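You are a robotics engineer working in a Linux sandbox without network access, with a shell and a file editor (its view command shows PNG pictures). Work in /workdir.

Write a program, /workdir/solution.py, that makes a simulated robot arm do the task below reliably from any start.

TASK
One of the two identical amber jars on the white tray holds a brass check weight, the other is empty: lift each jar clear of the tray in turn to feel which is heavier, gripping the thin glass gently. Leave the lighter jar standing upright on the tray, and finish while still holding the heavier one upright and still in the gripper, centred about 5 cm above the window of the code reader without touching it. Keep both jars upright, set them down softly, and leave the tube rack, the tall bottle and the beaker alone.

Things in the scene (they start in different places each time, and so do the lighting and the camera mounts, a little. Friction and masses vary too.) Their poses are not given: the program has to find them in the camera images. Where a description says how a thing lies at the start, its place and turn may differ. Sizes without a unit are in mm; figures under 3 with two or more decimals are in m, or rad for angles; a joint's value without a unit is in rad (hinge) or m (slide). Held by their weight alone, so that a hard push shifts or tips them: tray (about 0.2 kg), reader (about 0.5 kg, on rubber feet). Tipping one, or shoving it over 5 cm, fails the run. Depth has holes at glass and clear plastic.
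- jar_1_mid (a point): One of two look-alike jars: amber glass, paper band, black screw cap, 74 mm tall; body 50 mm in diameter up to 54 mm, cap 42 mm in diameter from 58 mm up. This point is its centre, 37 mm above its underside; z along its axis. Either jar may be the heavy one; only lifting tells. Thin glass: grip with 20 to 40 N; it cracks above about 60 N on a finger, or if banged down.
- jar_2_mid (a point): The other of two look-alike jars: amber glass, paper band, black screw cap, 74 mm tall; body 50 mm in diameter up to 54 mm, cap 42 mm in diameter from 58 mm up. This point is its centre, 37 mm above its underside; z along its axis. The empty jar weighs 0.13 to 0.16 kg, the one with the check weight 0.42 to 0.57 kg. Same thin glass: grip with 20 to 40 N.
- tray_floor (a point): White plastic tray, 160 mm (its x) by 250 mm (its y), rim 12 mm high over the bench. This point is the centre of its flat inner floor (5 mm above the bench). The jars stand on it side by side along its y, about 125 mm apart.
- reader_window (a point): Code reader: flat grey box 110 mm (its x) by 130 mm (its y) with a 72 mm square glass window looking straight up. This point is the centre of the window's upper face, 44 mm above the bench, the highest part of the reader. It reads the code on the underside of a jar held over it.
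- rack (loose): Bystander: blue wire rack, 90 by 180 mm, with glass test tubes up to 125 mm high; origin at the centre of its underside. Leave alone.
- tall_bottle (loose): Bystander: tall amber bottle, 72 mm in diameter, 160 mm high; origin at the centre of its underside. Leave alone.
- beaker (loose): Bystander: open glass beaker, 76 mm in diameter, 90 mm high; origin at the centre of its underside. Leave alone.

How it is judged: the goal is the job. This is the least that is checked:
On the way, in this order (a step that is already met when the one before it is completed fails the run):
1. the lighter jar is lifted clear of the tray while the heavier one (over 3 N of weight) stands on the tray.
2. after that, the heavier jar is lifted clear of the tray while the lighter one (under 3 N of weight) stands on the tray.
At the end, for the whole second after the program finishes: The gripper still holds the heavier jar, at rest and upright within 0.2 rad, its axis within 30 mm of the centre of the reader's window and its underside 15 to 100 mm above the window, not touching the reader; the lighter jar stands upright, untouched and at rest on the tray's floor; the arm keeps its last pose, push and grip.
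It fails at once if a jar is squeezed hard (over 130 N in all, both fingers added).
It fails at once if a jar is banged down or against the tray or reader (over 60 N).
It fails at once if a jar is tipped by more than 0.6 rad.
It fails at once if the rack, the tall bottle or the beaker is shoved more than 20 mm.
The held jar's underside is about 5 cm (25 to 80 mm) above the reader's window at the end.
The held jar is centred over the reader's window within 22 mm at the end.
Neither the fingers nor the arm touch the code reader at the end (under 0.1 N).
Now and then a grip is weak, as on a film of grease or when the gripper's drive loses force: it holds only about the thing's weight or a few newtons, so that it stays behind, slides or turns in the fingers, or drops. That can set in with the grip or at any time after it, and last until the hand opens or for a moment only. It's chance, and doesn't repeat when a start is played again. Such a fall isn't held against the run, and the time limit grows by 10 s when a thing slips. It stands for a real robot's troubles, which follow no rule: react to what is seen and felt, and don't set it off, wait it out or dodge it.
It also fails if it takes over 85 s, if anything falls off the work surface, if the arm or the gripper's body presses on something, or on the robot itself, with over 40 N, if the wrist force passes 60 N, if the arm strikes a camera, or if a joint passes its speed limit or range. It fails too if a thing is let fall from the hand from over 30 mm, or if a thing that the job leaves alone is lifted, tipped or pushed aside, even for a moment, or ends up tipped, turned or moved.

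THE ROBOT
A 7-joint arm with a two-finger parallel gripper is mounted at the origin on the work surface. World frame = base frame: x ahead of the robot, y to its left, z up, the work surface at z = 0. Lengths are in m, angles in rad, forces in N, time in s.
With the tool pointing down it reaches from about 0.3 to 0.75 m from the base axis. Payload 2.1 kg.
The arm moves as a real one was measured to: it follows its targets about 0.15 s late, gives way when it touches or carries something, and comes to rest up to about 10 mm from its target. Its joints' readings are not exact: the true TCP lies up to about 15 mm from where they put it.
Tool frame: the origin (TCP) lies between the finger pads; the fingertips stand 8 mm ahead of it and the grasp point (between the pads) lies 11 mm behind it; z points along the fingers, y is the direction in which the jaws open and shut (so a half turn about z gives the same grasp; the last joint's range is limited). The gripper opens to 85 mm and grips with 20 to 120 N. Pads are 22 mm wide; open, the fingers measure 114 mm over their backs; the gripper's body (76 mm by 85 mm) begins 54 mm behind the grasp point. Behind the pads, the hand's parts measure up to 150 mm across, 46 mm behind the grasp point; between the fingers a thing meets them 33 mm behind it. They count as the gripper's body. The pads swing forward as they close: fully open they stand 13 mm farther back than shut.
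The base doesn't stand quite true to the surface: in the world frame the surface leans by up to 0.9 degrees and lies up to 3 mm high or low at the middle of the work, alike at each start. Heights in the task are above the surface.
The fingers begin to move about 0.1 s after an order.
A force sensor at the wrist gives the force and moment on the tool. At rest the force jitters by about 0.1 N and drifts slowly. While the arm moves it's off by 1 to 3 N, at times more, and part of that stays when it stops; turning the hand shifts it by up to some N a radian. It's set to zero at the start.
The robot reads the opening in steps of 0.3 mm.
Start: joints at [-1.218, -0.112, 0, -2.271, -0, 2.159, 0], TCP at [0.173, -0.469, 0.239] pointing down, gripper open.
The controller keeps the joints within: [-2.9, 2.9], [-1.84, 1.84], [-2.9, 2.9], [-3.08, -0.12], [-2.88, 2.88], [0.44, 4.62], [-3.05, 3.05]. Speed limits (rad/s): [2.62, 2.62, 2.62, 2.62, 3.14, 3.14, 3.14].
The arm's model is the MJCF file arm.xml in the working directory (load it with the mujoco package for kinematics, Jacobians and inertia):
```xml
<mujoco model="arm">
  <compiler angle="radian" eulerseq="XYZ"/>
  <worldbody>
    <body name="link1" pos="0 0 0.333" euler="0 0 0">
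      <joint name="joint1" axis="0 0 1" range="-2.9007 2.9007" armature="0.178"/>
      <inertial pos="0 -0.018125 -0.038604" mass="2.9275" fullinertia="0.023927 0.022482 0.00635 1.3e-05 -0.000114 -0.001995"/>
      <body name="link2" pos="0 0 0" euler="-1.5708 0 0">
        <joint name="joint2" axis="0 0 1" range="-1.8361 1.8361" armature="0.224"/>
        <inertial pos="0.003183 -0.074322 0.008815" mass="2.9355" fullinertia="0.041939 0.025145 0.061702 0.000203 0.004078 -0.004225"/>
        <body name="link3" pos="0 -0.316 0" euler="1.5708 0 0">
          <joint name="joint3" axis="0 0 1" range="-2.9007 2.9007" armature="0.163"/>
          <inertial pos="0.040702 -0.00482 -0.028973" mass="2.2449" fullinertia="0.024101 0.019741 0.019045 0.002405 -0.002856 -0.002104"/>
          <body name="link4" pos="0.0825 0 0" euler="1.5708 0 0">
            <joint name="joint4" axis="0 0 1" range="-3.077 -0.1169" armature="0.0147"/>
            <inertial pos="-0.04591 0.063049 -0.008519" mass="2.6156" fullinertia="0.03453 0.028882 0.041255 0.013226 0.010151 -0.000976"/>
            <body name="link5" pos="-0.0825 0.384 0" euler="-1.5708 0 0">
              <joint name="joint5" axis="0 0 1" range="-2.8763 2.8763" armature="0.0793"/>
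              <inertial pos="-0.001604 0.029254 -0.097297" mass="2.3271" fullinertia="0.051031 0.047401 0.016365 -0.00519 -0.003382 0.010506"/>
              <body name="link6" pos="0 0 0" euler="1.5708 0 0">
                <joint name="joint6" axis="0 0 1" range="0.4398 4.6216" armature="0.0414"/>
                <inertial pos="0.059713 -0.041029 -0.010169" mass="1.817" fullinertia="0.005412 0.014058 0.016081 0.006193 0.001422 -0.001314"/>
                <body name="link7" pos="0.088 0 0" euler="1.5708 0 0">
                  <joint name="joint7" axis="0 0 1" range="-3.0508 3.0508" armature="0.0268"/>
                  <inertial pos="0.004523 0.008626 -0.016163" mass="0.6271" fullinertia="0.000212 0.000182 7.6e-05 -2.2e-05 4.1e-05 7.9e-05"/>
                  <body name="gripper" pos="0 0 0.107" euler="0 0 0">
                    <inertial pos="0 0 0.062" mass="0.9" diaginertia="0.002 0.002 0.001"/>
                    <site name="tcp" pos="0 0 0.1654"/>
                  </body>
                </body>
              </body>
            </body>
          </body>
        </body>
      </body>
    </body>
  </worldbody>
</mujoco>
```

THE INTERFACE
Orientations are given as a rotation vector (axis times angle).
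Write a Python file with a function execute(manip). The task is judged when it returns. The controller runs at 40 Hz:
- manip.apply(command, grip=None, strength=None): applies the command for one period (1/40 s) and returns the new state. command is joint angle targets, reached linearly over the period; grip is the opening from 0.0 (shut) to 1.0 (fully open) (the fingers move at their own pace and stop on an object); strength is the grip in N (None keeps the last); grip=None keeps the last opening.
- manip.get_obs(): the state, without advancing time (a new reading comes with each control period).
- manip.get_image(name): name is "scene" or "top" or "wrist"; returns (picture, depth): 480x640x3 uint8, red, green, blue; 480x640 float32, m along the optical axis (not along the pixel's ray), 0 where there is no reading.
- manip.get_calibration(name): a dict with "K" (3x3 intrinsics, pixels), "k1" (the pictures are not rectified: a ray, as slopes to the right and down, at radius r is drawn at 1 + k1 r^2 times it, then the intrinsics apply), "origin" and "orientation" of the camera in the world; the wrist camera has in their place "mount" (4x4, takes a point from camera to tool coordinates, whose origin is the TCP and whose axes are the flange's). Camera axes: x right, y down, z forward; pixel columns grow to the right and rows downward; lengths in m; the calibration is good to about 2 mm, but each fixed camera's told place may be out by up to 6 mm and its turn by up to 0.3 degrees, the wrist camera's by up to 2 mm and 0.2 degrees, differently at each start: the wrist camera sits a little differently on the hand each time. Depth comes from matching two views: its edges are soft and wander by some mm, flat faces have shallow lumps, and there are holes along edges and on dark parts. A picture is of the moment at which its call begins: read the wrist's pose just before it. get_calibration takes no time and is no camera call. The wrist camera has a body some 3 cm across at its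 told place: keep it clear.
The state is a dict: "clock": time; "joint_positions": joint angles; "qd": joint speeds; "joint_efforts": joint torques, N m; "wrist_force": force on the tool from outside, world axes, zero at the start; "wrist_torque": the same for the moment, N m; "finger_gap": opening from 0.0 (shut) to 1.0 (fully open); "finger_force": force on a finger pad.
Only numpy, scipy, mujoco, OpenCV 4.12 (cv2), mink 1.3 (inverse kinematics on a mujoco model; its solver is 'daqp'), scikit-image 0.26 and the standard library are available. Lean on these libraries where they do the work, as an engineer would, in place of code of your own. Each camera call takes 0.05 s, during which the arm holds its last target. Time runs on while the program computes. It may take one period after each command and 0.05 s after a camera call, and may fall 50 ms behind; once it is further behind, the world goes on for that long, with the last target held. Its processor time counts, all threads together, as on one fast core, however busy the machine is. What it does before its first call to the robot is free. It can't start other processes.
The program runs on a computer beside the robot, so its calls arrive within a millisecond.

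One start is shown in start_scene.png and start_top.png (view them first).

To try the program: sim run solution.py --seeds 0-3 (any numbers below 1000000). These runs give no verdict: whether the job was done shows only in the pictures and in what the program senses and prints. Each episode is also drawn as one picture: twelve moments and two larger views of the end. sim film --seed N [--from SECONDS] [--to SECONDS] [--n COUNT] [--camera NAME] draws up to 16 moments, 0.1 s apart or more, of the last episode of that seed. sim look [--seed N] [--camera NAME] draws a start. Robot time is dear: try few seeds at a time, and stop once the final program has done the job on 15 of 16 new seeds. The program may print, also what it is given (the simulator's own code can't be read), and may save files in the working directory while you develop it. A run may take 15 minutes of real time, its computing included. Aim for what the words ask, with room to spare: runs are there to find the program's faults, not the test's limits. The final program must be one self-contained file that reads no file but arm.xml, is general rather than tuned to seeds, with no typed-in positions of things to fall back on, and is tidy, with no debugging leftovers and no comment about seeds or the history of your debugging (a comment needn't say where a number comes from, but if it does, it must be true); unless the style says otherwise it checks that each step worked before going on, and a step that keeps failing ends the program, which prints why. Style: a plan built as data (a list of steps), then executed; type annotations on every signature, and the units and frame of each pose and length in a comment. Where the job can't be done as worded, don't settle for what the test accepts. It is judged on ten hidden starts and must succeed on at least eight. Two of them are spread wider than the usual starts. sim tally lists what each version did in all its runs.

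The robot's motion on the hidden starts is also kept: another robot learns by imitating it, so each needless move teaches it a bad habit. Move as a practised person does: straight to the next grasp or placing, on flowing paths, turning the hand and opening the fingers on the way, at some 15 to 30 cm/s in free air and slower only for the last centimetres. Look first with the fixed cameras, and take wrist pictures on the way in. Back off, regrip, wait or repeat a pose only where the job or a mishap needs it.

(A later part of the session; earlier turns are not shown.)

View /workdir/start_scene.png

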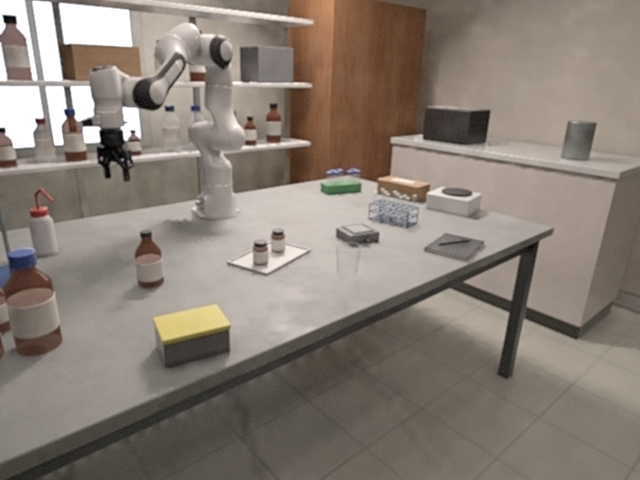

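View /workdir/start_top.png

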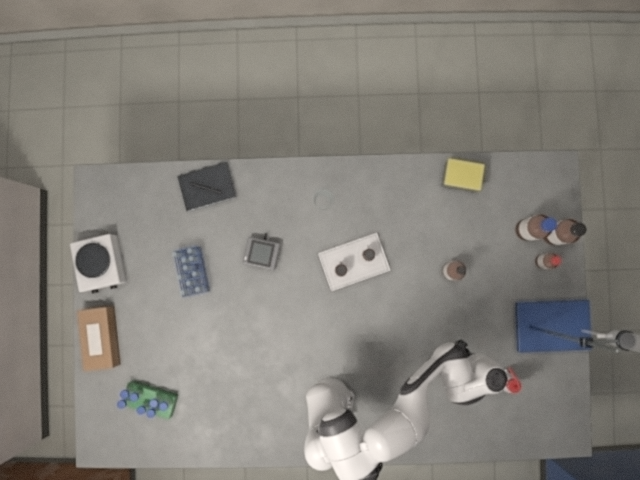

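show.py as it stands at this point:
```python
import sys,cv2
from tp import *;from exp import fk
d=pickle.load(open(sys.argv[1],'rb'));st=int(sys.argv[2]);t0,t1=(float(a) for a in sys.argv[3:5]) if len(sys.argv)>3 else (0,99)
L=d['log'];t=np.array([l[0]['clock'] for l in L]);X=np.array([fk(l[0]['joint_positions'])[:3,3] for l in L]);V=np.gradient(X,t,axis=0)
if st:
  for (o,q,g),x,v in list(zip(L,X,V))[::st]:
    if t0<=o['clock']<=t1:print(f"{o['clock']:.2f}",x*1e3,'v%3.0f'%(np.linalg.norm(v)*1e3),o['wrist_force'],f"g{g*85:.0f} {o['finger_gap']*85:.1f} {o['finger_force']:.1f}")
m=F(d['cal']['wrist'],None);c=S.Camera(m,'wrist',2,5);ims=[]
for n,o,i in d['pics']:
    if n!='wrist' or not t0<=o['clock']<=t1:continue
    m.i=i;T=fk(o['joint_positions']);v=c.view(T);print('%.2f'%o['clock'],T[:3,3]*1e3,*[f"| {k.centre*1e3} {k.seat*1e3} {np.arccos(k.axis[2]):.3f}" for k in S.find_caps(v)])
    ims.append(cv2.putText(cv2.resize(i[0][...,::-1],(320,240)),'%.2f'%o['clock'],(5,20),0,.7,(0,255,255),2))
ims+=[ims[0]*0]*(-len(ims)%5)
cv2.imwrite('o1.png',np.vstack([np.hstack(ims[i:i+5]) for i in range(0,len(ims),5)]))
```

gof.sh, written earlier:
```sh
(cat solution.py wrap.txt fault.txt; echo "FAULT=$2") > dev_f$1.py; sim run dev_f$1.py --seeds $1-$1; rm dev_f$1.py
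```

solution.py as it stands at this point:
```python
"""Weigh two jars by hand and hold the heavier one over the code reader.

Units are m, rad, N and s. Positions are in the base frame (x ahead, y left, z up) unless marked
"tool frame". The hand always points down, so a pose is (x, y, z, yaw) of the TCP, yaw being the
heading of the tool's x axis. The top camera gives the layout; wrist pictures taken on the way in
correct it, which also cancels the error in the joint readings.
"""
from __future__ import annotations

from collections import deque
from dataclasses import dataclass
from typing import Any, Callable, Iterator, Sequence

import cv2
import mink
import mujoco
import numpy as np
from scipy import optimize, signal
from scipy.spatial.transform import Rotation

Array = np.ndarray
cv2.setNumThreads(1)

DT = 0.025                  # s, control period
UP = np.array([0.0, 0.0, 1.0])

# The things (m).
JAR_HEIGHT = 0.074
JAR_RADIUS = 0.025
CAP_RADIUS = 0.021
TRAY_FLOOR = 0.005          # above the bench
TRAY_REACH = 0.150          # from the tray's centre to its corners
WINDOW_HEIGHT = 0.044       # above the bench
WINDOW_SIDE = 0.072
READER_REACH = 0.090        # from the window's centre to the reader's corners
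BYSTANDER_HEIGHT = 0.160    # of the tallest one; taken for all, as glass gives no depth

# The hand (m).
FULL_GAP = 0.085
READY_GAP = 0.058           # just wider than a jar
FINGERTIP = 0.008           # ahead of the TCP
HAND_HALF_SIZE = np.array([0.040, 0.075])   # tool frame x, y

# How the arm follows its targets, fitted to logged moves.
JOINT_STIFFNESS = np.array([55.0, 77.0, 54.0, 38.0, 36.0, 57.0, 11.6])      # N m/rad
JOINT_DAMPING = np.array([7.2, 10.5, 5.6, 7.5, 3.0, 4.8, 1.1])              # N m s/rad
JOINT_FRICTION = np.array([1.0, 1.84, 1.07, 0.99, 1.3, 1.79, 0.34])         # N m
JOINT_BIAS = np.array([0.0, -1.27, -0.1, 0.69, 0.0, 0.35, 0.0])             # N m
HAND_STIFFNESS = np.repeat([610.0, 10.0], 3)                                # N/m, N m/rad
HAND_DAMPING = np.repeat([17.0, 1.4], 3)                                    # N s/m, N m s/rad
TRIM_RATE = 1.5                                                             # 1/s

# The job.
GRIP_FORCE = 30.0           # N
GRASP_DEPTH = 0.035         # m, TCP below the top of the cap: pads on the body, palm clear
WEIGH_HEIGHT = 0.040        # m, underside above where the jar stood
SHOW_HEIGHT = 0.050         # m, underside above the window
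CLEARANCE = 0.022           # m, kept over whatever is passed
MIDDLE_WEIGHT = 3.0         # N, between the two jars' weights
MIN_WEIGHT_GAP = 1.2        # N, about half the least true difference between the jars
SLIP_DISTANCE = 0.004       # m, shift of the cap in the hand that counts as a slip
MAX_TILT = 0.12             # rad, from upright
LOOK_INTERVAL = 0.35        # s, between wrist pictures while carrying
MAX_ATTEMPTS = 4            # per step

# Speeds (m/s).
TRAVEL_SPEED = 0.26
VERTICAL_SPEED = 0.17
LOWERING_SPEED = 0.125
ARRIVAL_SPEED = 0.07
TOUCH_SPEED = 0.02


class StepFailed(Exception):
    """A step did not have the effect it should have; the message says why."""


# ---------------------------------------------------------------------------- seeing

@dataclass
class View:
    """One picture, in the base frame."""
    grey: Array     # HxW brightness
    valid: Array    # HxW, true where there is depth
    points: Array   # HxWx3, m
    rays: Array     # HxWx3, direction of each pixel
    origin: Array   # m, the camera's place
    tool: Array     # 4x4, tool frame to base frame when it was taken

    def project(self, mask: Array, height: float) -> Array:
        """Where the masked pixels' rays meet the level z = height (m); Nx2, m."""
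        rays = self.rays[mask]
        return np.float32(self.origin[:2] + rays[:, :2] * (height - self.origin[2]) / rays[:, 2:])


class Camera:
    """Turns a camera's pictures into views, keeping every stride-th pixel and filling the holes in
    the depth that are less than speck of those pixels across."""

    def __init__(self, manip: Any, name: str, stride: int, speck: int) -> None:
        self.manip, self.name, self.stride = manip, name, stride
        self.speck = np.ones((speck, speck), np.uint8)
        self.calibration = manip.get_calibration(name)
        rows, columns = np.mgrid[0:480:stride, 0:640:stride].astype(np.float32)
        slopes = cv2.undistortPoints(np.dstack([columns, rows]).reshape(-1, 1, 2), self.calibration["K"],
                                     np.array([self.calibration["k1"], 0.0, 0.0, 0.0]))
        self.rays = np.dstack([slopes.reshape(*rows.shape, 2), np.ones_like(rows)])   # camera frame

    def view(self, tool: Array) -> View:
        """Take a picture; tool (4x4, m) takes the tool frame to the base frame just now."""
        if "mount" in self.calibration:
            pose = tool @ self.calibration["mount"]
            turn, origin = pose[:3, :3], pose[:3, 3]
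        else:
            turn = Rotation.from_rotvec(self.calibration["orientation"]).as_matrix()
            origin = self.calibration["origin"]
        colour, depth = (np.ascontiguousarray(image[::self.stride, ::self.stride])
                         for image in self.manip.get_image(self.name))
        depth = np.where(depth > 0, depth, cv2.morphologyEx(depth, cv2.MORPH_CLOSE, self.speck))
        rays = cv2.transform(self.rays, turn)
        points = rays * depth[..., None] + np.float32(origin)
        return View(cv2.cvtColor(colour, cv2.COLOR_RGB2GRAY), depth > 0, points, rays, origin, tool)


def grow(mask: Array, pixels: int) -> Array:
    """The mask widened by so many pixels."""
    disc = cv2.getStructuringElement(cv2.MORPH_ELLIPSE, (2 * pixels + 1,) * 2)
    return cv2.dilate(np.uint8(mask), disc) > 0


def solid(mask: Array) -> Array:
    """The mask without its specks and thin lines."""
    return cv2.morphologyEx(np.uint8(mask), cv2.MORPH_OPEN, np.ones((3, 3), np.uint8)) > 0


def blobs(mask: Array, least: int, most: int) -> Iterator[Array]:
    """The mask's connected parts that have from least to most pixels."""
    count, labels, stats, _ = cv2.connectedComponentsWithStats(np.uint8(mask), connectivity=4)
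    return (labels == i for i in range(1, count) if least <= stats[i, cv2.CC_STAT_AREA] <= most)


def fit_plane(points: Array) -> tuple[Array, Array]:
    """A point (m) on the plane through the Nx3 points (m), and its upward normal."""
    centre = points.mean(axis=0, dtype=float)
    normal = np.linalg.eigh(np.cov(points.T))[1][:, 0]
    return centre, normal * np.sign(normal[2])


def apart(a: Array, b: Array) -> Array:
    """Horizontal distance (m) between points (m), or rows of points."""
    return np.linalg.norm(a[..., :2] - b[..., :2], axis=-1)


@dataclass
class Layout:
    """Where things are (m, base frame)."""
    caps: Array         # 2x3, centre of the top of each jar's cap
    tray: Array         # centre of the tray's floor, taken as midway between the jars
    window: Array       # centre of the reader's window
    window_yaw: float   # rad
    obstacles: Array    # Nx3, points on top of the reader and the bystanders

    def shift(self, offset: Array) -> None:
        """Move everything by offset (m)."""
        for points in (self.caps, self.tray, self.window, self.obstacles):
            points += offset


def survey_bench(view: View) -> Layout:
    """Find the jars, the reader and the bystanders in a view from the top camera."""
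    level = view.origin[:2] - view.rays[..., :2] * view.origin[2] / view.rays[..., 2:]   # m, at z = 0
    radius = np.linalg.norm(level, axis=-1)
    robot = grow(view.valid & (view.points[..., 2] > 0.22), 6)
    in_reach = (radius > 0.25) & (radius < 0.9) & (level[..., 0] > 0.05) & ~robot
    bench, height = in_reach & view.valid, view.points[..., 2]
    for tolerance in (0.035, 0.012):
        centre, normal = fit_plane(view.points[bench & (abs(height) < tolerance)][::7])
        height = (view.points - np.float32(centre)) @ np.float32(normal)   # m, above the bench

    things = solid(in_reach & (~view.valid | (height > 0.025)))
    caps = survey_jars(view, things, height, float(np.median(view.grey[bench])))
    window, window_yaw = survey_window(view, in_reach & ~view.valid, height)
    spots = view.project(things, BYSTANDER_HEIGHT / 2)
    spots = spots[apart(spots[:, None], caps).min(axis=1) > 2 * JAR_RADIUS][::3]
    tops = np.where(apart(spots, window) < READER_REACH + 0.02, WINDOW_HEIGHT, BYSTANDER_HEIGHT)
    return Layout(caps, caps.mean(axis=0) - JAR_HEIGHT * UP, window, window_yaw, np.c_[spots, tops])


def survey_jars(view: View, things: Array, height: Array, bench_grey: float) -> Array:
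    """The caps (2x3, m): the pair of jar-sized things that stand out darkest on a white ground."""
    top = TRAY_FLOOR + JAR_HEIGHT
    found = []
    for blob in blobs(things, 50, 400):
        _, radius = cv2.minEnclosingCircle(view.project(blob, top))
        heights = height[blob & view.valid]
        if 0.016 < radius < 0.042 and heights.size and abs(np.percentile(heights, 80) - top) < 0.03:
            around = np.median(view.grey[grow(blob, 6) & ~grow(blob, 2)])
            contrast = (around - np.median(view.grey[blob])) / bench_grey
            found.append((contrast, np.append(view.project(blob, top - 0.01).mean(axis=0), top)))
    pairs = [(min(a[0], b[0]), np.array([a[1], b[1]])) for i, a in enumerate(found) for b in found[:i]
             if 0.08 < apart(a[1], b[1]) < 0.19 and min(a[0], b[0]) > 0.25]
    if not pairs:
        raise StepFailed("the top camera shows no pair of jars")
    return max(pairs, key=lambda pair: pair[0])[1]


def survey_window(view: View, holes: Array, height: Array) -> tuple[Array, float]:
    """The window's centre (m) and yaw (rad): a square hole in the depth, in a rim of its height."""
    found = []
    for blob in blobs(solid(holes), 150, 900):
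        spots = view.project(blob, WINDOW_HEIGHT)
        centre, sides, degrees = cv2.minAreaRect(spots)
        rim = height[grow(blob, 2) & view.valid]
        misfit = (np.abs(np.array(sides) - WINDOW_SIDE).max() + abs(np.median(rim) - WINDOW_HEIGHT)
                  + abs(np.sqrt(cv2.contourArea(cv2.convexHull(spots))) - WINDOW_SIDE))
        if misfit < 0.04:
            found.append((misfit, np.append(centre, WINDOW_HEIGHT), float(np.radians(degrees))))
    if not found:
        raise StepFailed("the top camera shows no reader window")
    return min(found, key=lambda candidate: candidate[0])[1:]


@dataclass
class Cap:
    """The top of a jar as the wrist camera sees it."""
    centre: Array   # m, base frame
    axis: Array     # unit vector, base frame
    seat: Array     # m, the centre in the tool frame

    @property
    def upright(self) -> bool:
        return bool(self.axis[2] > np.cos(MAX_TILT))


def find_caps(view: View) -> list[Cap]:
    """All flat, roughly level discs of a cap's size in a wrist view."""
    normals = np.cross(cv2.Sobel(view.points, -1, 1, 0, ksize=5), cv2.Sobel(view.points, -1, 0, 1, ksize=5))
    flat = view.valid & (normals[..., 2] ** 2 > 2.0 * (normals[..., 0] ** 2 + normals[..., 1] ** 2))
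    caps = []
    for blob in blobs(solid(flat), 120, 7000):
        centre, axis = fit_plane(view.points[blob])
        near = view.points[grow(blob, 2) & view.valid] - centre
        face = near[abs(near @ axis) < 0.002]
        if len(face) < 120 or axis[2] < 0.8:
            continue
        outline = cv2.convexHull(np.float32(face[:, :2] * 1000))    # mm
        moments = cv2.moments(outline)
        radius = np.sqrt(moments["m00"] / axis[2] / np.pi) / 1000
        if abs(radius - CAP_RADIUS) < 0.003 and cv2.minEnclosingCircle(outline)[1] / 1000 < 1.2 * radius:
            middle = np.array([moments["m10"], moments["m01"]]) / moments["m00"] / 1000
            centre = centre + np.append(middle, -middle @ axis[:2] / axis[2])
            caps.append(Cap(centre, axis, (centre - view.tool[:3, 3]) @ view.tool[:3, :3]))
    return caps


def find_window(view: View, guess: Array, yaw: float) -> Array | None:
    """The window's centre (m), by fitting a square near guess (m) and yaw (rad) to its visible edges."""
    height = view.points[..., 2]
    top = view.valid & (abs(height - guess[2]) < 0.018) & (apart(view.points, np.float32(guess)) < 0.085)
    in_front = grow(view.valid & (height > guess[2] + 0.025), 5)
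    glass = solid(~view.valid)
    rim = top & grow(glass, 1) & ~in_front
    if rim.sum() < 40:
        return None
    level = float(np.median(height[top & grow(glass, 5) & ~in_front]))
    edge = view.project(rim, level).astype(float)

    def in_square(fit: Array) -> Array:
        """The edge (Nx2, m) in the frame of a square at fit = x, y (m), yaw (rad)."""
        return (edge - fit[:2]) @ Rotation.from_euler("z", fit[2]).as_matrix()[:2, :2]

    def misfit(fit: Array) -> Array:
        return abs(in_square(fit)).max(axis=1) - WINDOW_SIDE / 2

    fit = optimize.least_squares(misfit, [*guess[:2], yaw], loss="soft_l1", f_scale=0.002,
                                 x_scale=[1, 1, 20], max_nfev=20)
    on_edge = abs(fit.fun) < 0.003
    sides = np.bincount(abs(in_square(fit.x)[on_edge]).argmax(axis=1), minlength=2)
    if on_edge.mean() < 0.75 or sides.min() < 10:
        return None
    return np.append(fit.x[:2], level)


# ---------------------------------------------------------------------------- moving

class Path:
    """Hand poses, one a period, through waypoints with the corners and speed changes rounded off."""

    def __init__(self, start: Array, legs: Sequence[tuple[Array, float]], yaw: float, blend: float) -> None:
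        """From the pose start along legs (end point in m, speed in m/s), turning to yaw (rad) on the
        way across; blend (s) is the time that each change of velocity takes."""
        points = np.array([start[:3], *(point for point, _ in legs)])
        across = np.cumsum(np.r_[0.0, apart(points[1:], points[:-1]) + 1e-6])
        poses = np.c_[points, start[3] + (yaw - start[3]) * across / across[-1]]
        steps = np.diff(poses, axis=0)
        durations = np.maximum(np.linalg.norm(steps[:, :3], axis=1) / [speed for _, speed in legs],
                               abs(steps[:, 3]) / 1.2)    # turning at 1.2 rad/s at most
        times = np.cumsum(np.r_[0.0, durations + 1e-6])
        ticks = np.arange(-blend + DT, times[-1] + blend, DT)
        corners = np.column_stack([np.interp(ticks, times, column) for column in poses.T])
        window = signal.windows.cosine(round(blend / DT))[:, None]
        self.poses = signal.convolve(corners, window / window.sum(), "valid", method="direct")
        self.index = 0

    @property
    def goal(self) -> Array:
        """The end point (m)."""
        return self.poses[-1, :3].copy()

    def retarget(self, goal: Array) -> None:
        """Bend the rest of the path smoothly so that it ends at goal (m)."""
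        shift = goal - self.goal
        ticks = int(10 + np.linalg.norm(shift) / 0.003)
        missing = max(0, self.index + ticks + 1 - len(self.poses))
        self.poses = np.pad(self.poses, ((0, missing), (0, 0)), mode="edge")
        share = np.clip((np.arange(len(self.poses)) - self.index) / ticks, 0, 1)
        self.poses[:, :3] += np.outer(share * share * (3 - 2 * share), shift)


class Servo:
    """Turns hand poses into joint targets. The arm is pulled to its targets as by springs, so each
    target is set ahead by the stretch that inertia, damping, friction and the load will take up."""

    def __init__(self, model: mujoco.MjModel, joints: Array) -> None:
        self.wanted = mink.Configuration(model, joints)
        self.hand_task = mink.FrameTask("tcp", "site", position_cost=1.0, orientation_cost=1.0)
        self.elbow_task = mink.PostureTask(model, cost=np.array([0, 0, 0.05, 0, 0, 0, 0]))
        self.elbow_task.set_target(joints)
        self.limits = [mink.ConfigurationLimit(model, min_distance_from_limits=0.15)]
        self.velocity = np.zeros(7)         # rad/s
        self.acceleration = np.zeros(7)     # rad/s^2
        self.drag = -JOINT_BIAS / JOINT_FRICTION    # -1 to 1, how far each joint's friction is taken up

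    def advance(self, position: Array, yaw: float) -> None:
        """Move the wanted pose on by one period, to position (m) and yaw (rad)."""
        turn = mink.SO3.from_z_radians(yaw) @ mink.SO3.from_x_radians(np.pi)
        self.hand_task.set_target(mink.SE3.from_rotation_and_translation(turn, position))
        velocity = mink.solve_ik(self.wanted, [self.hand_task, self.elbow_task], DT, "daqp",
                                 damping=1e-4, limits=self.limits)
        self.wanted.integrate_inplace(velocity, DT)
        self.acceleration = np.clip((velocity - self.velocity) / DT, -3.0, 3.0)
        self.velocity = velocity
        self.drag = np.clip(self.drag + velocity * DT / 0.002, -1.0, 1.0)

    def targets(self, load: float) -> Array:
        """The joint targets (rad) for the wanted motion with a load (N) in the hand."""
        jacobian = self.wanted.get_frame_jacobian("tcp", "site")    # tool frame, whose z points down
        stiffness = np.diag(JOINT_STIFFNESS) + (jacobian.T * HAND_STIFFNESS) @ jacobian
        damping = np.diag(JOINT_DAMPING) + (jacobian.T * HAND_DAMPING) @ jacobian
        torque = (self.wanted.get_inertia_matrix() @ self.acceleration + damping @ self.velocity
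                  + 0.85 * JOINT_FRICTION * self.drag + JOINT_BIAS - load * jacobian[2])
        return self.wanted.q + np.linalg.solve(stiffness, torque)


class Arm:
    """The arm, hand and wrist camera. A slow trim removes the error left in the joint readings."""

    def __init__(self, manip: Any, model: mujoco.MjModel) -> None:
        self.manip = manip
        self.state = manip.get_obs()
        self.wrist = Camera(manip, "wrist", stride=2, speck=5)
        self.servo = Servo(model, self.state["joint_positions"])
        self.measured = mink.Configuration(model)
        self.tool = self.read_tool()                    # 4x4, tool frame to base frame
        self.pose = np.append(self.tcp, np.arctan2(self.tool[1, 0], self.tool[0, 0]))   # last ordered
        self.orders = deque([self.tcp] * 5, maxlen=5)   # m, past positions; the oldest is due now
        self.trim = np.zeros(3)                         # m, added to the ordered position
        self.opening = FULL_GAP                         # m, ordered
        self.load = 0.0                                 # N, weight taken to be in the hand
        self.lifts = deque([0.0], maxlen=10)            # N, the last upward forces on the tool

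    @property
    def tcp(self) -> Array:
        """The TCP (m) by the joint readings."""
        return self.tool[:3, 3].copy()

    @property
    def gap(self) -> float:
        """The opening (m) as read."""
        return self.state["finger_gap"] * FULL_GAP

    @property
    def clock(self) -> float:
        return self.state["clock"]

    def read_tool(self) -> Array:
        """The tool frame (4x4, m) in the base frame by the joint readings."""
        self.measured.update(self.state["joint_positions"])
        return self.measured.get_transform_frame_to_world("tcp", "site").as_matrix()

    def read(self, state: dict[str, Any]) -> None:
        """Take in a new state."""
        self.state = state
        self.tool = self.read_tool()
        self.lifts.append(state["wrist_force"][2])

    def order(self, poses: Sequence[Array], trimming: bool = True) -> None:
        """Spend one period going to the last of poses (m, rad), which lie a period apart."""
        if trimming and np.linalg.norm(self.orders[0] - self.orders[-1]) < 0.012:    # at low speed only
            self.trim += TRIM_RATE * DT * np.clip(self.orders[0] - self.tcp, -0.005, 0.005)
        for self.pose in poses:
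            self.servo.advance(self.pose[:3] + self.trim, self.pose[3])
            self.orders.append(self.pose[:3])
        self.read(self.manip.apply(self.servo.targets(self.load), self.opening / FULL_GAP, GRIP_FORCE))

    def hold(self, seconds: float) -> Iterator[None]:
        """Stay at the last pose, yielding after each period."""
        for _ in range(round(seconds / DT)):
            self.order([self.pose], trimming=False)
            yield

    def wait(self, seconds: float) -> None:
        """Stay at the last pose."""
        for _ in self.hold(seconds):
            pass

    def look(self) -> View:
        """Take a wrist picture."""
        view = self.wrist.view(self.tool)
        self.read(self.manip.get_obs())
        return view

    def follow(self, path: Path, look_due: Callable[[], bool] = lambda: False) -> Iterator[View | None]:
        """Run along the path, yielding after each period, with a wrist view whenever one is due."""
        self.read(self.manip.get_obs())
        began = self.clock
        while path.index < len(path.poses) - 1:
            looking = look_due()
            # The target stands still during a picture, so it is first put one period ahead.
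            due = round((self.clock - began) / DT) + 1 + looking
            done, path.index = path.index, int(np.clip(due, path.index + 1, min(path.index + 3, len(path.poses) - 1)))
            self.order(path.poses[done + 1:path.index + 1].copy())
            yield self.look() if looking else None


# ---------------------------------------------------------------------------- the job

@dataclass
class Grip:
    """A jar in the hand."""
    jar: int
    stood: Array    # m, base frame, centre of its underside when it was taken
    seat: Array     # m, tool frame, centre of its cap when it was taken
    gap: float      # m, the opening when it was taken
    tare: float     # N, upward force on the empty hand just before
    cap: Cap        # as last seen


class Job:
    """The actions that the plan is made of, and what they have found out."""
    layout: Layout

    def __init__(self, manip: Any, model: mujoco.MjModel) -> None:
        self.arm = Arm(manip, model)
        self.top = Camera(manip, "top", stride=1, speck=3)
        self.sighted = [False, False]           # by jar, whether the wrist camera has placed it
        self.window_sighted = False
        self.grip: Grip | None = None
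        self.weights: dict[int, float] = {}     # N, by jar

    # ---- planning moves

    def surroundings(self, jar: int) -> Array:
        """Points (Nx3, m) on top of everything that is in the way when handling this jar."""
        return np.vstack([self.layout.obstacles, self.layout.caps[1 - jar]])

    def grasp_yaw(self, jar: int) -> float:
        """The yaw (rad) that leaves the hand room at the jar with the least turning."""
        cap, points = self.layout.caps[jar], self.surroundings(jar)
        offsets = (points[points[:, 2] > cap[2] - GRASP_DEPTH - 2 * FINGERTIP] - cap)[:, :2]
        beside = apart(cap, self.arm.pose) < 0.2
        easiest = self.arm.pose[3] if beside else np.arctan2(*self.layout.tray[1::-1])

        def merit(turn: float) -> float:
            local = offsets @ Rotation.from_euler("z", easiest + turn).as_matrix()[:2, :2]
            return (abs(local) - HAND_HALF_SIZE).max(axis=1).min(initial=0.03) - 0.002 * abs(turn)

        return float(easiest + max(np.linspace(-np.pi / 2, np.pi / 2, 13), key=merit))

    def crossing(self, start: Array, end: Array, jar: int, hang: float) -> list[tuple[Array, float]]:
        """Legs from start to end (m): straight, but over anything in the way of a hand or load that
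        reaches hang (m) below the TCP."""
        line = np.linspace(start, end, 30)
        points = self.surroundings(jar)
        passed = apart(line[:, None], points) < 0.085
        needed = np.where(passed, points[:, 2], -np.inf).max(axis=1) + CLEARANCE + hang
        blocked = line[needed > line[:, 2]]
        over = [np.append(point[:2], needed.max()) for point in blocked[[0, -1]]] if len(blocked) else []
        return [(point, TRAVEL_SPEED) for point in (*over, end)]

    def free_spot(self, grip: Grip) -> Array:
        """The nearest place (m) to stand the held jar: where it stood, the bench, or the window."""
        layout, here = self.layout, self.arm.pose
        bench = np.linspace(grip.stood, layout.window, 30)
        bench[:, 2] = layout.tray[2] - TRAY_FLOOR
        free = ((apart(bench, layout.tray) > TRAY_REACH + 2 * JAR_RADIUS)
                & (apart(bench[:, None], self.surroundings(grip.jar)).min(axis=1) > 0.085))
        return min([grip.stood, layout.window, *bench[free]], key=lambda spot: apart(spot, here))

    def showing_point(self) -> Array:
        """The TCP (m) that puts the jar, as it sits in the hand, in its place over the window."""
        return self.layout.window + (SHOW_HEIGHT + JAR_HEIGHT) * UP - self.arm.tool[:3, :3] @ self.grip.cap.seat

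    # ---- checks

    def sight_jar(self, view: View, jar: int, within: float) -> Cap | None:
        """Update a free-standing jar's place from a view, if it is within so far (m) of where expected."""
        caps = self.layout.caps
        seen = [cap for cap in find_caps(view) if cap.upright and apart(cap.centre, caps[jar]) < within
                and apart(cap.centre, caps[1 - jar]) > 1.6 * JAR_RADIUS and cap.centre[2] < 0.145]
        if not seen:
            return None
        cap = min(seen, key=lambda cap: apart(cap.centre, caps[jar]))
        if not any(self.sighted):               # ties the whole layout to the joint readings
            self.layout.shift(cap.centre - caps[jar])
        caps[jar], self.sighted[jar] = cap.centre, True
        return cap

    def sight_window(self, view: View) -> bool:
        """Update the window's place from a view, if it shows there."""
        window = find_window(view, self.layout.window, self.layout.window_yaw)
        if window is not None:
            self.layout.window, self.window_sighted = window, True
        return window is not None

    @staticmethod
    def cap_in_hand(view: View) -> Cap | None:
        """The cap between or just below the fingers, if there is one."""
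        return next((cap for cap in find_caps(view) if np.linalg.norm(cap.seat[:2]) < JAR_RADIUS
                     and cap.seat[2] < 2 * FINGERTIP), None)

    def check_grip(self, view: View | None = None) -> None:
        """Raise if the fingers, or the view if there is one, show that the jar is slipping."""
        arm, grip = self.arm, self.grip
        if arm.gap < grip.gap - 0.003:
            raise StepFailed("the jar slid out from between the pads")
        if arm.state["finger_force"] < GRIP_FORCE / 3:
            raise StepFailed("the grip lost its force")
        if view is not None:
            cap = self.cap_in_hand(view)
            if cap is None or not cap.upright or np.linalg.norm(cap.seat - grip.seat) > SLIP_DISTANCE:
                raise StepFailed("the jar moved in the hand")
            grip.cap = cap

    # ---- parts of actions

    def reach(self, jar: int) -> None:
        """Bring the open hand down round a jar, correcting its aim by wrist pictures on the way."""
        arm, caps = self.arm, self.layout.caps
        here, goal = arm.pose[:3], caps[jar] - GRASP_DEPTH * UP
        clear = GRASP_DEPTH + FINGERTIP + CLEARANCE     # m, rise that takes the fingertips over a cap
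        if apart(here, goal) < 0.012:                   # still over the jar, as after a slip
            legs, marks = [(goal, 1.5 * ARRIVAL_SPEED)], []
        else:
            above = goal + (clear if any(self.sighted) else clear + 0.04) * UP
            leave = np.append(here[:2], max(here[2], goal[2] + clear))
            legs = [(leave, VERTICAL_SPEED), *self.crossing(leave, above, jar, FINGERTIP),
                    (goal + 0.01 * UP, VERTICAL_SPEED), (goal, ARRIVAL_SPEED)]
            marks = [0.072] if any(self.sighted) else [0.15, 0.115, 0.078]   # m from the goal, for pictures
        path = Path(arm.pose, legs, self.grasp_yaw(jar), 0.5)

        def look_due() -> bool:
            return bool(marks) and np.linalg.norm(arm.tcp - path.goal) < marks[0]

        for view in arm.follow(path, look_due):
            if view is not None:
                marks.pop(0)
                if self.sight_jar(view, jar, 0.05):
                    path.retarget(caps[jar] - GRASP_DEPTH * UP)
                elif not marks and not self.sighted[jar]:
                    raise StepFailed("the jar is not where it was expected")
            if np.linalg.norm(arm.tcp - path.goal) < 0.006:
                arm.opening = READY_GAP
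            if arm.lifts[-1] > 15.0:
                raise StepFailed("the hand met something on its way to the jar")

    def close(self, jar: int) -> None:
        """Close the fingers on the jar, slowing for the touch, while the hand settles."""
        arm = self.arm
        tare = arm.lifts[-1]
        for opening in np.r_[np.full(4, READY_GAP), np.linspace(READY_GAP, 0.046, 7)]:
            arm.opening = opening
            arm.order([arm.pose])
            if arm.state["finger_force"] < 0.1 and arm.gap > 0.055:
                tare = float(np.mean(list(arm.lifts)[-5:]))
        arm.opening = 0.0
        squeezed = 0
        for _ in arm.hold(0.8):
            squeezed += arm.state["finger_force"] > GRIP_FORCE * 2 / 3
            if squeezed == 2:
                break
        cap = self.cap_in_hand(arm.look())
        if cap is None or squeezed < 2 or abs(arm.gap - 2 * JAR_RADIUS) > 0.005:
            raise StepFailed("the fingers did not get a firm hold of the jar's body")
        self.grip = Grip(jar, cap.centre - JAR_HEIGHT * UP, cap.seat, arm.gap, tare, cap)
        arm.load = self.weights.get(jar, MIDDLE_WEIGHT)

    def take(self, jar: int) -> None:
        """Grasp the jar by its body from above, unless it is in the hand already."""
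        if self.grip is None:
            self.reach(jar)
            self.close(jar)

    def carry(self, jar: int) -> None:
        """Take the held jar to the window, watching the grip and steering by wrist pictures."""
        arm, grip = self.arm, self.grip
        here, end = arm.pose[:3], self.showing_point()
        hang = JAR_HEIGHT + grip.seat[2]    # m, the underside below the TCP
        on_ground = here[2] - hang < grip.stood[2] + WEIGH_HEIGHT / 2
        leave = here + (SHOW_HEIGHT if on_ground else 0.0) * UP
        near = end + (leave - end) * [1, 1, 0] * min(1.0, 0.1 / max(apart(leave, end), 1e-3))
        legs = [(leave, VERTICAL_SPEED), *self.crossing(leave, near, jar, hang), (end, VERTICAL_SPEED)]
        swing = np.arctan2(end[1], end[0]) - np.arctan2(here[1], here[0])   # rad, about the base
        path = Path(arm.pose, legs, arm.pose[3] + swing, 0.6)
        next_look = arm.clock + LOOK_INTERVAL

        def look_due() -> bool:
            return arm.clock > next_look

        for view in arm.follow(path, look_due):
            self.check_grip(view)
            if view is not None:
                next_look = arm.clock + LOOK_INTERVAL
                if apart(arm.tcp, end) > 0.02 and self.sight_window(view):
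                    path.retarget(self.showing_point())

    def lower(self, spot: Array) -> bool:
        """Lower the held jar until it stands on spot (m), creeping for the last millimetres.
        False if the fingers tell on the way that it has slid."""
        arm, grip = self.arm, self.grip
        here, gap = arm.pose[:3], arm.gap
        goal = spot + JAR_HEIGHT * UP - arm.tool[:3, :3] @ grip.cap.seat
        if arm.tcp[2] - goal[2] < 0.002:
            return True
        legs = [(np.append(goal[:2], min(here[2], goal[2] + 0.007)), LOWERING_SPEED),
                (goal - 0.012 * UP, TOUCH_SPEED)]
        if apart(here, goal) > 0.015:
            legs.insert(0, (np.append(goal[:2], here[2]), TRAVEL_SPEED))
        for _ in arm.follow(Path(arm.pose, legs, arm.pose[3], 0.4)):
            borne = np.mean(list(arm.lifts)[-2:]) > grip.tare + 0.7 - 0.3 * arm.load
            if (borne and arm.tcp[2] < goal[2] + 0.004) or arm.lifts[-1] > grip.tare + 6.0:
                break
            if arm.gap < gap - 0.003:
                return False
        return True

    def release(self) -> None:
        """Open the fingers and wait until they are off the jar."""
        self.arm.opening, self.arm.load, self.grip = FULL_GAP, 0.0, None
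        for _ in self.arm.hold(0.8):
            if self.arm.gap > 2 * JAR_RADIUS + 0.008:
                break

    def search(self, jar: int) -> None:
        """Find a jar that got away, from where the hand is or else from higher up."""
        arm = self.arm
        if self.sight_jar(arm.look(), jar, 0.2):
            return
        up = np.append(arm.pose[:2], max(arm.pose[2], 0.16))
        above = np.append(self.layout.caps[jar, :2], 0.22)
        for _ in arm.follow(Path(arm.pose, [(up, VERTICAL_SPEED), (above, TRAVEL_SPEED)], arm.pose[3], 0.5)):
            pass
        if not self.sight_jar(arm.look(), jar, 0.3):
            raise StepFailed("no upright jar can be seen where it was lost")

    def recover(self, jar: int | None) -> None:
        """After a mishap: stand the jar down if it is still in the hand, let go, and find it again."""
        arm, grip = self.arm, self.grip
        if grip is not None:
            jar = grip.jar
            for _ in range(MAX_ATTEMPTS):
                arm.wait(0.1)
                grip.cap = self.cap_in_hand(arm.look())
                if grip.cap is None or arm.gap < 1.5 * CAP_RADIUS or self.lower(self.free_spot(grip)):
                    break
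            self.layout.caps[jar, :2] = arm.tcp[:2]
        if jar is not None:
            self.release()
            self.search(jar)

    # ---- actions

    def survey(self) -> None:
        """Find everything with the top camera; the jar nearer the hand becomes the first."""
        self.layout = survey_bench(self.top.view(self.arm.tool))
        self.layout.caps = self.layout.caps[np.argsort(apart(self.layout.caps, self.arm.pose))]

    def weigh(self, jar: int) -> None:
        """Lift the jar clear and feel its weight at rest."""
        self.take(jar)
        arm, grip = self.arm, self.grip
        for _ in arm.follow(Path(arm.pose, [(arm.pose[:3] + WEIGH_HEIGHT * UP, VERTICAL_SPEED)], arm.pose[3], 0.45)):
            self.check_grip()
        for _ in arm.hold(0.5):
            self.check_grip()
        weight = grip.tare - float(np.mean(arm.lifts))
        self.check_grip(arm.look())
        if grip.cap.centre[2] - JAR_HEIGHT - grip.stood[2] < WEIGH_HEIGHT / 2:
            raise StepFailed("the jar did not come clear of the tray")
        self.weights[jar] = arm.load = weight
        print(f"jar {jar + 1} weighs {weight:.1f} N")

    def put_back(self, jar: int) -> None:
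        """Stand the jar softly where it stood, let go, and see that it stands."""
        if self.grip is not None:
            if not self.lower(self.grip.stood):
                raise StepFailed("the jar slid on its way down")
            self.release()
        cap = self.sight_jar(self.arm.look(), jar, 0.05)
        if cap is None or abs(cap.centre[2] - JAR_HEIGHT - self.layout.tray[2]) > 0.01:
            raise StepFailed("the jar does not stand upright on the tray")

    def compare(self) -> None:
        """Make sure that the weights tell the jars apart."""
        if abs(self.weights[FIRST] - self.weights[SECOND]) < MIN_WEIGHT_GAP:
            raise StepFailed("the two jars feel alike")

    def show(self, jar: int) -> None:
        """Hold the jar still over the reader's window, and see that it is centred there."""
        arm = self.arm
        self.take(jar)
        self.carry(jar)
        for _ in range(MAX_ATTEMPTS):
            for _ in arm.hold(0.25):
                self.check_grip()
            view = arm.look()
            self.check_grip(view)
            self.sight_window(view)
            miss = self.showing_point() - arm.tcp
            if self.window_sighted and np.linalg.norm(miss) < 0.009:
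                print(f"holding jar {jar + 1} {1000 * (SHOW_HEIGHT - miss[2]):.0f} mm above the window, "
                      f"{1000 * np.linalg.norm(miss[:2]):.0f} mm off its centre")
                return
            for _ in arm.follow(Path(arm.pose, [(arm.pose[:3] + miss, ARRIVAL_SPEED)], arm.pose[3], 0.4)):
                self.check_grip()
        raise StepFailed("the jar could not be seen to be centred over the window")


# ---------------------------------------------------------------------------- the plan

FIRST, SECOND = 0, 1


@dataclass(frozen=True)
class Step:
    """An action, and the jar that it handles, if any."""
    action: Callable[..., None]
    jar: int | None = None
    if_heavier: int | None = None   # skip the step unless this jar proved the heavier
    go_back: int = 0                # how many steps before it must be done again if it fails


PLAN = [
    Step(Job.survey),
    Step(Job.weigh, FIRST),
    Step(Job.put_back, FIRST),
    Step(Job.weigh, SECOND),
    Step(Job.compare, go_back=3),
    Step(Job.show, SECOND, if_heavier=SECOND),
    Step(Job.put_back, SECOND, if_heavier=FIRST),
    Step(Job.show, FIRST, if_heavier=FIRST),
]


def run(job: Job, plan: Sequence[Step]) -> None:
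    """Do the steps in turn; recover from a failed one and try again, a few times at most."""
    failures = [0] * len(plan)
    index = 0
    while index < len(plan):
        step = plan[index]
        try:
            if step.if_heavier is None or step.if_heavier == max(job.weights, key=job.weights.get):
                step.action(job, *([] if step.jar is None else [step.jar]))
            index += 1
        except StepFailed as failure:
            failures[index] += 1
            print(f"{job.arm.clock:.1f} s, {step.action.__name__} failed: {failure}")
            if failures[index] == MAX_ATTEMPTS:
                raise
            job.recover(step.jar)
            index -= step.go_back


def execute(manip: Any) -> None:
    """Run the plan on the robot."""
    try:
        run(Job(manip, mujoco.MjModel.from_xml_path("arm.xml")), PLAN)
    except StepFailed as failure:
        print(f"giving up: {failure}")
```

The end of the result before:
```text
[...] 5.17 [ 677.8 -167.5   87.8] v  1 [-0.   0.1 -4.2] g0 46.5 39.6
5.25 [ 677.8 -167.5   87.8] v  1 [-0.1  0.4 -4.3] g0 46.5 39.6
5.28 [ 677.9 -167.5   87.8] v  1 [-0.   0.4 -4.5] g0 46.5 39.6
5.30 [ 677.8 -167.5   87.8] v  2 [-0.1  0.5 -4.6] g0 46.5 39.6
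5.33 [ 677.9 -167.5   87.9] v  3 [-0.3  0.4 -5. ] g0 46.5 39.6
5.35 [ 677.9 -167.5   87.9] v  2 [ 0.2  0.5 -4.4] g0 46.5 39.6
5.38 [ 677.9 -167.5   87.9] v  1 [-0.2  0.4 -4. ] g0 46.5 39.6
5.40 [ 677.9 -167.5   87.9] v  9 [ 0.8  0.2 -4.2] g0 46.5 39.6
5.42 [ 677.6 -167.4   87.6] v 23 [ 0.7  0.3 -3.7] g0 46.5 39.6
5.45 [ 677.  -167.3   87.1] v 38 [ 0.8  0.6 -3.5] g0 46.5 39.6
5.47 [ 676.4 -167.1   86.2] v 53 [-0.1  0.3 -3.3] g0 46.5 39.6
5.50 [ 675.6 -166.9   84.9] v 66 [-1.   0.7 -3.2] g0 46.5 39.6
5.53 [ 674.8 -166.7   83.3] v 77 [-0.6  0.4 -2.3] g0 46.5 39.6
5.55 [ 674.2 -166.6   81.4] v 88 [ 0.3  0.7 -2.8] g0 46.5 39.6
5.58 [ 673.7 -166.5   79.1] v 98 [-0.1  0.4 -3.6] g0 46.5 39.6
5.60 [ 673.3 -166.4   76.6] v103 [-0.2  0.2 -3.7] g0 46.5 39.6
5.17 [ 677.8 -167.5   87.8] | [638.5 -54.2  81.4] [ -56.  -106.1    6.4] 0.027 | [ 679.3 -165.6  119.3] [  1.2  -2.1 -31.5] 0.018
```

```bash
cd /workdir; cat > ev.py <<'E'
import pickle,glob,sys,numpy as np
for f in sorted(glob.glob('data/r*.pkl')):
    if len(sys.argv)>1 and f<sys.argv[1]:continue
    L=pickle.load(open(f,'rb'))['log'];ff=np.array([l[0]['finger_force'] for l in L]);g=np.array([l[2] for l in L]);gap=np.array([l[0]['finger_gap']*85 for l in L]);Fz=np.array([l[0]['wrist_force'] for l in L])
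    ev=[(round(L[i][0]['clock'],2),round(ff[i-1],1),round(ff[i],1),round(gap[i],1)) for i in range(8,len(L)) if (g[i-7:i+1]==0).all() and abs(ff[i]-ff[i-1])>1.5]
    print(f,'maxF %.1f maxfinger %.1f'%(np.linalg.norm(Fz,axis=1).max(),ff.max()),np.array(ev).tolist())
E
python ev.py; python show.py data/r244734.pkl 2 4.5 7.5
```

```text
data/r241528.pkl maxF 21.3 maxfinger 33.6 [[6.81, 31.2, 33.6, 47.9]]
data/r241571.pkl maxF 58.2 maxfinger 39.1 [[5.5, 31.6, 39.1, 47.1], [10.05, 31.1, 37.8, 47.1]]
data/r243980.pkl maxF 13.3 maxfinger 32.7 [[5.57, 31.2, 32.7, 47.9]]
data/r244085.pkl maxF 9.6 maxfinger 32.8 []
data/r244699.pkl maxF 15.6 maxfinger 33.3 [[5.51, 31.3, 33.3, 47.7]]
data/r244709.pkl maxF 13.0 maxfinger 32.8 [[5.35, 31.0, 32.8, 47.1]]
data/r244734.pkl maxF 11.8 maxfinger 35.4 [[5.85, 31.1, 33.4, 46.5]]
data/r244784.pkl maxF 11.4 maxfinger 33.6 [[7.01, 31.7, 33.6, 48.2]]
data/r245179.pkl maxF 13.4 maxfinger 33.2 [[6.71, 31.4, 33.2, 47.7]]
data/r245212.pkl maxF 12.4 maxfinger 32.9 [[11.3, 31.2, 32.9, 47.1]]
data/r245274.pkl maxF 15.6 maxfinger 33.7 [[6.24, 31.7, 33.7, 47.7], [10.89, 31.3, 33.2, 47.7]]
data/r245361.pkl maxF 13.3 maxfinger 33.0 [[6.94, 31.0, 33.0, 47.1]]
data/r246528.pkl maxF 8.5 maxfinger 32.5 []
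data/r247113.pkl maxF 13.9 maxfinger 40.4 [[5.1, 31.7, 37.9, 46.5], [5.12, 37.9, 39.6, 46.5], [10.8, 31.3, 33.2, 47.9]]
data/r247482.pkl maxF 13.9 maxfinger 33.3 [[5.45, 31.4, 33.3, 47.7]]
data/r247904.pkl maxF 13.1 maxfinger 32.3 []
4.53 [616.8 220.6  51.2] v  3 [-1.2 -0.8  0.3] g58 59.0 0.0
4.58 [616.9 220.6  51. ] v  5 [-1.  -0.7  0.1] g56 58.2 0.0
4.62 [616.9 220.6  50.7] v  5 [-1.  -0.7  0.1] g52 57.9 0.0
4.67 [617.  220.6  50.4] v  6 [-1.2 -0.6  0.2] g48 56.4 0.0
4.72 [617.1 220.6  50.2] v  4 [-1.3 -0.5 -0.1] g0 52.5 0.0
4.78 [617.2 220.7  50.1] v 11 [-1.7 -0.8  2.9] g0 48.5 2.9
4.83 [618.1 220.9  50.9] v 21 [-0.7 -0.1 -0.8] g0 47.4 31.1
4.92 [618.3 221.   50.6] v  4 [-1.4 -0.2 -0.3] g0 47.4 31.2
4.97 [618.4 221.   50.6] v  7 [-1.7 -0.6 -1.1] g0 47.4 31.2
5.03 [618.8 221.2  51. ] v 19 [-1.7 -0.4 -1.4] g0 47.4 31.1
5.08 [619.9 221.6  51.9] v 43 [-1.1 -0.7 -2.4] g0 47.4 31.1
5.12 [621.6 222.2  54.2] v 70 [-0.1 -1.1 -3.5] g0 47.4 31.1
5.17 [622.9 222.6  58. ] v 94 [-0.5 -0.6 -2.6] g0 47.4 31.1
5.22 [623.5 222.9  63.3] v117 [-1.9 -0.8 -2.6] g0 47.4 31.1
5.28 [623.5 222.8  69.5] v129 [-0.5 -0.2 -2.5] g0 47.4 31.1
5.33 [623.1 222.7  76. ] v127 [-0.9 -0.7 -2. ] g0 47.4 31.1
5.38 [622.6 222.5  82. ] v107 [-0.  -0.3 -1. ] g0 47.4 31.1
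5.42 [621.9 222.2  86.4] v 73 [-0.8 -0.7 -0.1] g0 47.4 31.1
5.47 [621.1 221.9  89.1] v 40 [-0.6 -0.7 -0.1] g0 47.4 31.1
5.53 [620.5 221.7  90.2] v 14 [-1.2 -0.3 -0.2] g0 47.4 31.1
5.58 [620.  221.6  90.2] v 12 [-1.1 -0.7 -0.7] g0 47.4 31.1
5.62 [619.5 221.4  89.7] v 13 [-1.2 -0.7 -1.3] g0 47.4 31.1
5.67 [619.2 221.3  89.3] v  5 [-1.  -0.3 -1.3] g0 47.4 31.1
5.72 [619.2 221.3  89.4] v  0 [-1.  -0.3 -1.3] g0 47.4 31.1
5.78 [619.2 221.3  89.4] v  1 [-0.9 -0.7 -1.1] g0 47.4 31.1
5.83 [619.2 221.3  89.3] v  1 [-0.9 -0.5 -1.4] g0 47.4 31.1
5.88 [619.2 221.3  89.4] v  1 [-0.8 -0.5 -1.2] g0 46.5 34.2
5.92 [619.2 221.2  89.4] v  1 [-0.9 -0.5 -1.1] g0 46.5 34.2
5.97 [619.2 221.3  89.4] v  1 [-1.  -0.3 -1.5] g0 46.5 34.2
6.03 [619.2 221.3  89.4] v  1 [-0.9 -0.5 -1.3] g0 46.5 34.2
6.12 [619.2 221.3  89.4] v  2 [-1.  -0.5 -1.8] g0 46.5 34.2
6.17 [619.2 221.3  89.4] v  1 [-0.7 -0.2 -1.3] g0 46.5 34.2
6.22 [619.  221.2  89.2] v 15 [-0.7 -0.5 -0.8] g0 46.5 34.2
6.28 [618.1 220.9  88.4] v 37 [-0.6 -0.4 -0.1] g0 46.5 34.2
6.33 [616.4 220.3  86.5] v 61 [-1.2 -0.1 -0.7] g0 46.5 34.2
6.38 [614.8 219.7  83.4] v 81 [-1.6 -0.3 -0.4] g0 46.5 34.2
6.42 [613.8 219.4  79.1] v 99 [-1.4  0.5 -0.4] g0 46.5 34.2
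6.47 [613.5 219.3  73.8] v109 [-1.5 -0.3 -1.5] g0 46.5 34.2
6.53 [613.8 219.3  68.4] v106 [-1.7 -0.6 -2. ] g0 46.5 34.2
6.58 [614.1 219.5  63.4] v 89 [-1.1 -0.8 -2.4] g0 46.5 34.2
6.62 [614.6 219.7  59.6] v 61 [-1.6 -1.3 -2.6] g0 46.5 34.2
6.67 [615.3 219.9  57.3] v 37 [-1.3 -0.5 -2.1] g0 46.5 34.2
6.72 [616.  220.2  56.1] v 20 [-0.8 -0.1 -1.9] g0 46.5 34.2
6.78 [616.4 220.3  55.6] v 11 [-0.8 -0.3 -1.3] g0 46.5 34.2
6.83 [616.7 220.4  55.2] v 10 [-0.9 -0.3 -0.9] g0 46.5 34.2
6.88 [616.7 220.4  54.5] v 16 [-0.8 -0.6 -1.1] g0 46.5 34.2
6.92 [616.6 220.4  53.6] v 20 [-1.1 -0.5 -0.5] g0 46.5 34.2
6.97 [616.5 220.4  52.5] v 20 [-1.3 -0.5 -0.7] g0 46.5 34.2
7.03 [616.8 220.6  52.3] v 11 [-1.3 -0.3 -0.2] g85 46.5 34.2
7.08 [617.1 220.7  52.2] v  5 [-2.2 -0.5  2.2] g85 46.5 34.5
7.12 [617.2 220.8  52.3] v  2 [-1.1 -0.5  0.9] g85 49.1 0.0
7.17 [617.  220.8  51.9] v 14 [-1.3 -0.8  0.9] g85 56.2 0.0
7.28 [616.6 220.6  50.3] v 15 [-0.9 -0.6  0.1] g85 70.3 0.0
7.33 [616.6 220.6  49.6] v 11 [-1.3 -0.2  0.1] g85 77.2 0.0
7.38 [616.6 220.6  49.3] v  3 [-1.4 -0.5 -0.2] g85 83.4 0.0
7.42 [617.  220.8  49.6] v 28 [-1.5 -0.  -0. ] g85 84.8 0.0
7.47 [618.6 221.4  51.1] v 61 [-0.9 -1.  -1.2] g85 85.1 0.0
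4.83 [618.1 220.9  50.9] | [618.3 223.5  84.5] [  1.2  -2.4 -33.6] 0.025
6.05 [619.2 221.3  89.4] | [619.9 223.5 121.8] [  1.7  -1.7 -32.4] 0.014 | [602.4 338.9  82.1] [  34.  -113.8    7.5] 0.025
7.20 [616.9 220.7  51.5] | [617.7 224.7  84.1] [  2.2  -3.4 -32.5] 0.025
```

```bash
cd /workdir; python - <<'E'
s=open('solution.py').read()
def R(a,b,n=1):
    global s
    assert s.count(a)==n,(a,s.count(a))
    s=s.replace(a,b)
def B(a,b,new):
    global s
    i=s.index(a);j=s.index(b,i);s=s[:i]+new+s[j:]
B("    def check_grip","    # ---- parts",'''    def check_grip(self, slack: float, view: View | None = None) -> None:
        """Raise if the fingers, or the view if there is one, show the jar slipping by over slack (m)."""
        arm, grip = self.arm, self.grip
        if arm.state["finger_force"] < GRIP_FORCE / 3:
            raise StepFailed("the grip lost its force")
        if view is not None:
            cap = self.cap_in_hand(view)
            if cap is None or not cap.upright or apart(cap.seat, grip.seat) > 0.005:
                raise StepFailed("the jar turned in the hand or left it")
            grip.cap = cap
        if grip.gap - arm.gap > slack or grip.cap.seat[2] - grip.seat[2] > slack:
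            raise StepFailed("the jar slid in the hand")

''')
B("SLIP_DISTANCE","MAX_TILT","""WEIGH_SLACK = 0.004         # m, slip in the hand that does not spoil a weighing
CARRY_SLACK = 0.001         # m, slip that shows a grip too weak to carry with
""")
i=s.index("    def weigh(");j=s.index("    def put_back")
s=s[:i]+s[i:j].replace("check_grip()","check_grip(WEIGH_SLACK)").replace("check_grip(arm.look())","check_grip(WEIGH_SLACK, arm.look())")+s[j:]
s=s.replace("check_grip()","check_grip(CARRY_SLACK)").replace("check_grip(view)","check_grip(CARRY_SLACK, view)")
R("""        for _ in arm.follow(Path(arm.pose, [(arm.pose[:3] + WEIGH_HEIGHT * UP, VERTICAL_SPEED)], arm.pose[3], 0.45)):
""","""        lift = Path(arm.pose, [(arm.pose[:3] + WEIGH_HEIGHT * UP, VERTICAL_SPEED)], arm.pose[3], 0.45)
        for _ in arm.follow(lift):
""")
R("arm.hold(0.5)","arm.hold(0.45)")
open('solution.py','w').write(s)
f=open('fault.txt').read()
f=f.replace("g=gap/.085","g=gap/.085 if gap else g").replace("return dict(o,finger_force=31.,finger_gap=.0475/.085) if","return (dict(o,finger_force=31.,finger_gap=.0477/.085) if FAULT[3] else dict(o,finger_force=0.)) if")
open('fault.txt','w').write(f)
E
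(sh gof.sh 7 "(2,2.6,2,0,1)" & sleep 1; sh gof.sh 3 "(2,3.3,2,0,1)" & sleep 1; sh gof.sh 5 "(2,4.0,6,.06,0)" & sleep 1; sh gof.sh 11 "(1,1.2,6,.06,0)"; wait) 2>&1 | grep -v '^1 run'
```

```text
seed 11: ran (9.19 s, 0.09 s of it while the program computed)
  peaks (forces smoothed over 0.04 s; joint_speed as a share of its limit): {'wrist_N': 4.72, 'joint_speed': 0.26}
  printed:
    fault at 5.7417
    5.9 s, weigh failed: the grip lost its force
    giving up: no upright jar can be seen where it was lost
    data/r249768.pkl
seed 11 drawn, picture: /workdir/pics/film_29_11.png
seed 7: ran (16.22 s, 0.05 s of it while the program computed)
  peaks (forces smoothed over 0.04 s; joint_speed as a share of its limit): {'wrist_N': 6.21, 'joint_speed': 0.23}
  printed:
    jar 1 weighs 1.3 N
    jar 2 weighs 5.4 N
    9.1 s, show failed: the jar slid in the hand
    holding jar 2 50 mm above the window, 1 mm off its centre
    data/r249908.pkl
seed 3: ran (16.06 s, 0.13 s of it while the program computed)
  peaks (forces smoothed over 0.04 s; joint_speed as a share of its limit): {'wrist_N': 6.36, 'joint_speed': 0.32}
  printed:
    jar 1 weighs 1.3 N
    jar 2 weighs 5.4 N
    fault at 11.1083
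    11.1 s, show failed: the grip lost its force
    holding jar 2 49 mm above the window, 1 mm off its centre
    data/r249952.pkl
seed 7 drawn, picture: /workdir/pics/film_26_7.png
seed 3 drawn, picture: /workdir/pics/film_27_3.png
seed 5: ran (18.16 s, 0.18 s of it while the program computed)
  peaks (forces smoothed over 0.04 s; joint_speed as a share of its limit): {'wrist_N': 5.88, 'joint_speed': 0.22}
  printed:
    3.5 s, weigh failed: the grip lost its force
    jar 1 weighs 1.4 N
    jar 2 weighs 4.8 N
    11.1 s, show failed: the jar slid in the hand
    holding jar 2 50 mm above the window, 1 mm off its centre
    data/r250120.pkl
seed 5 drawn, picture: /workdir/pics/film_28_5.png
```

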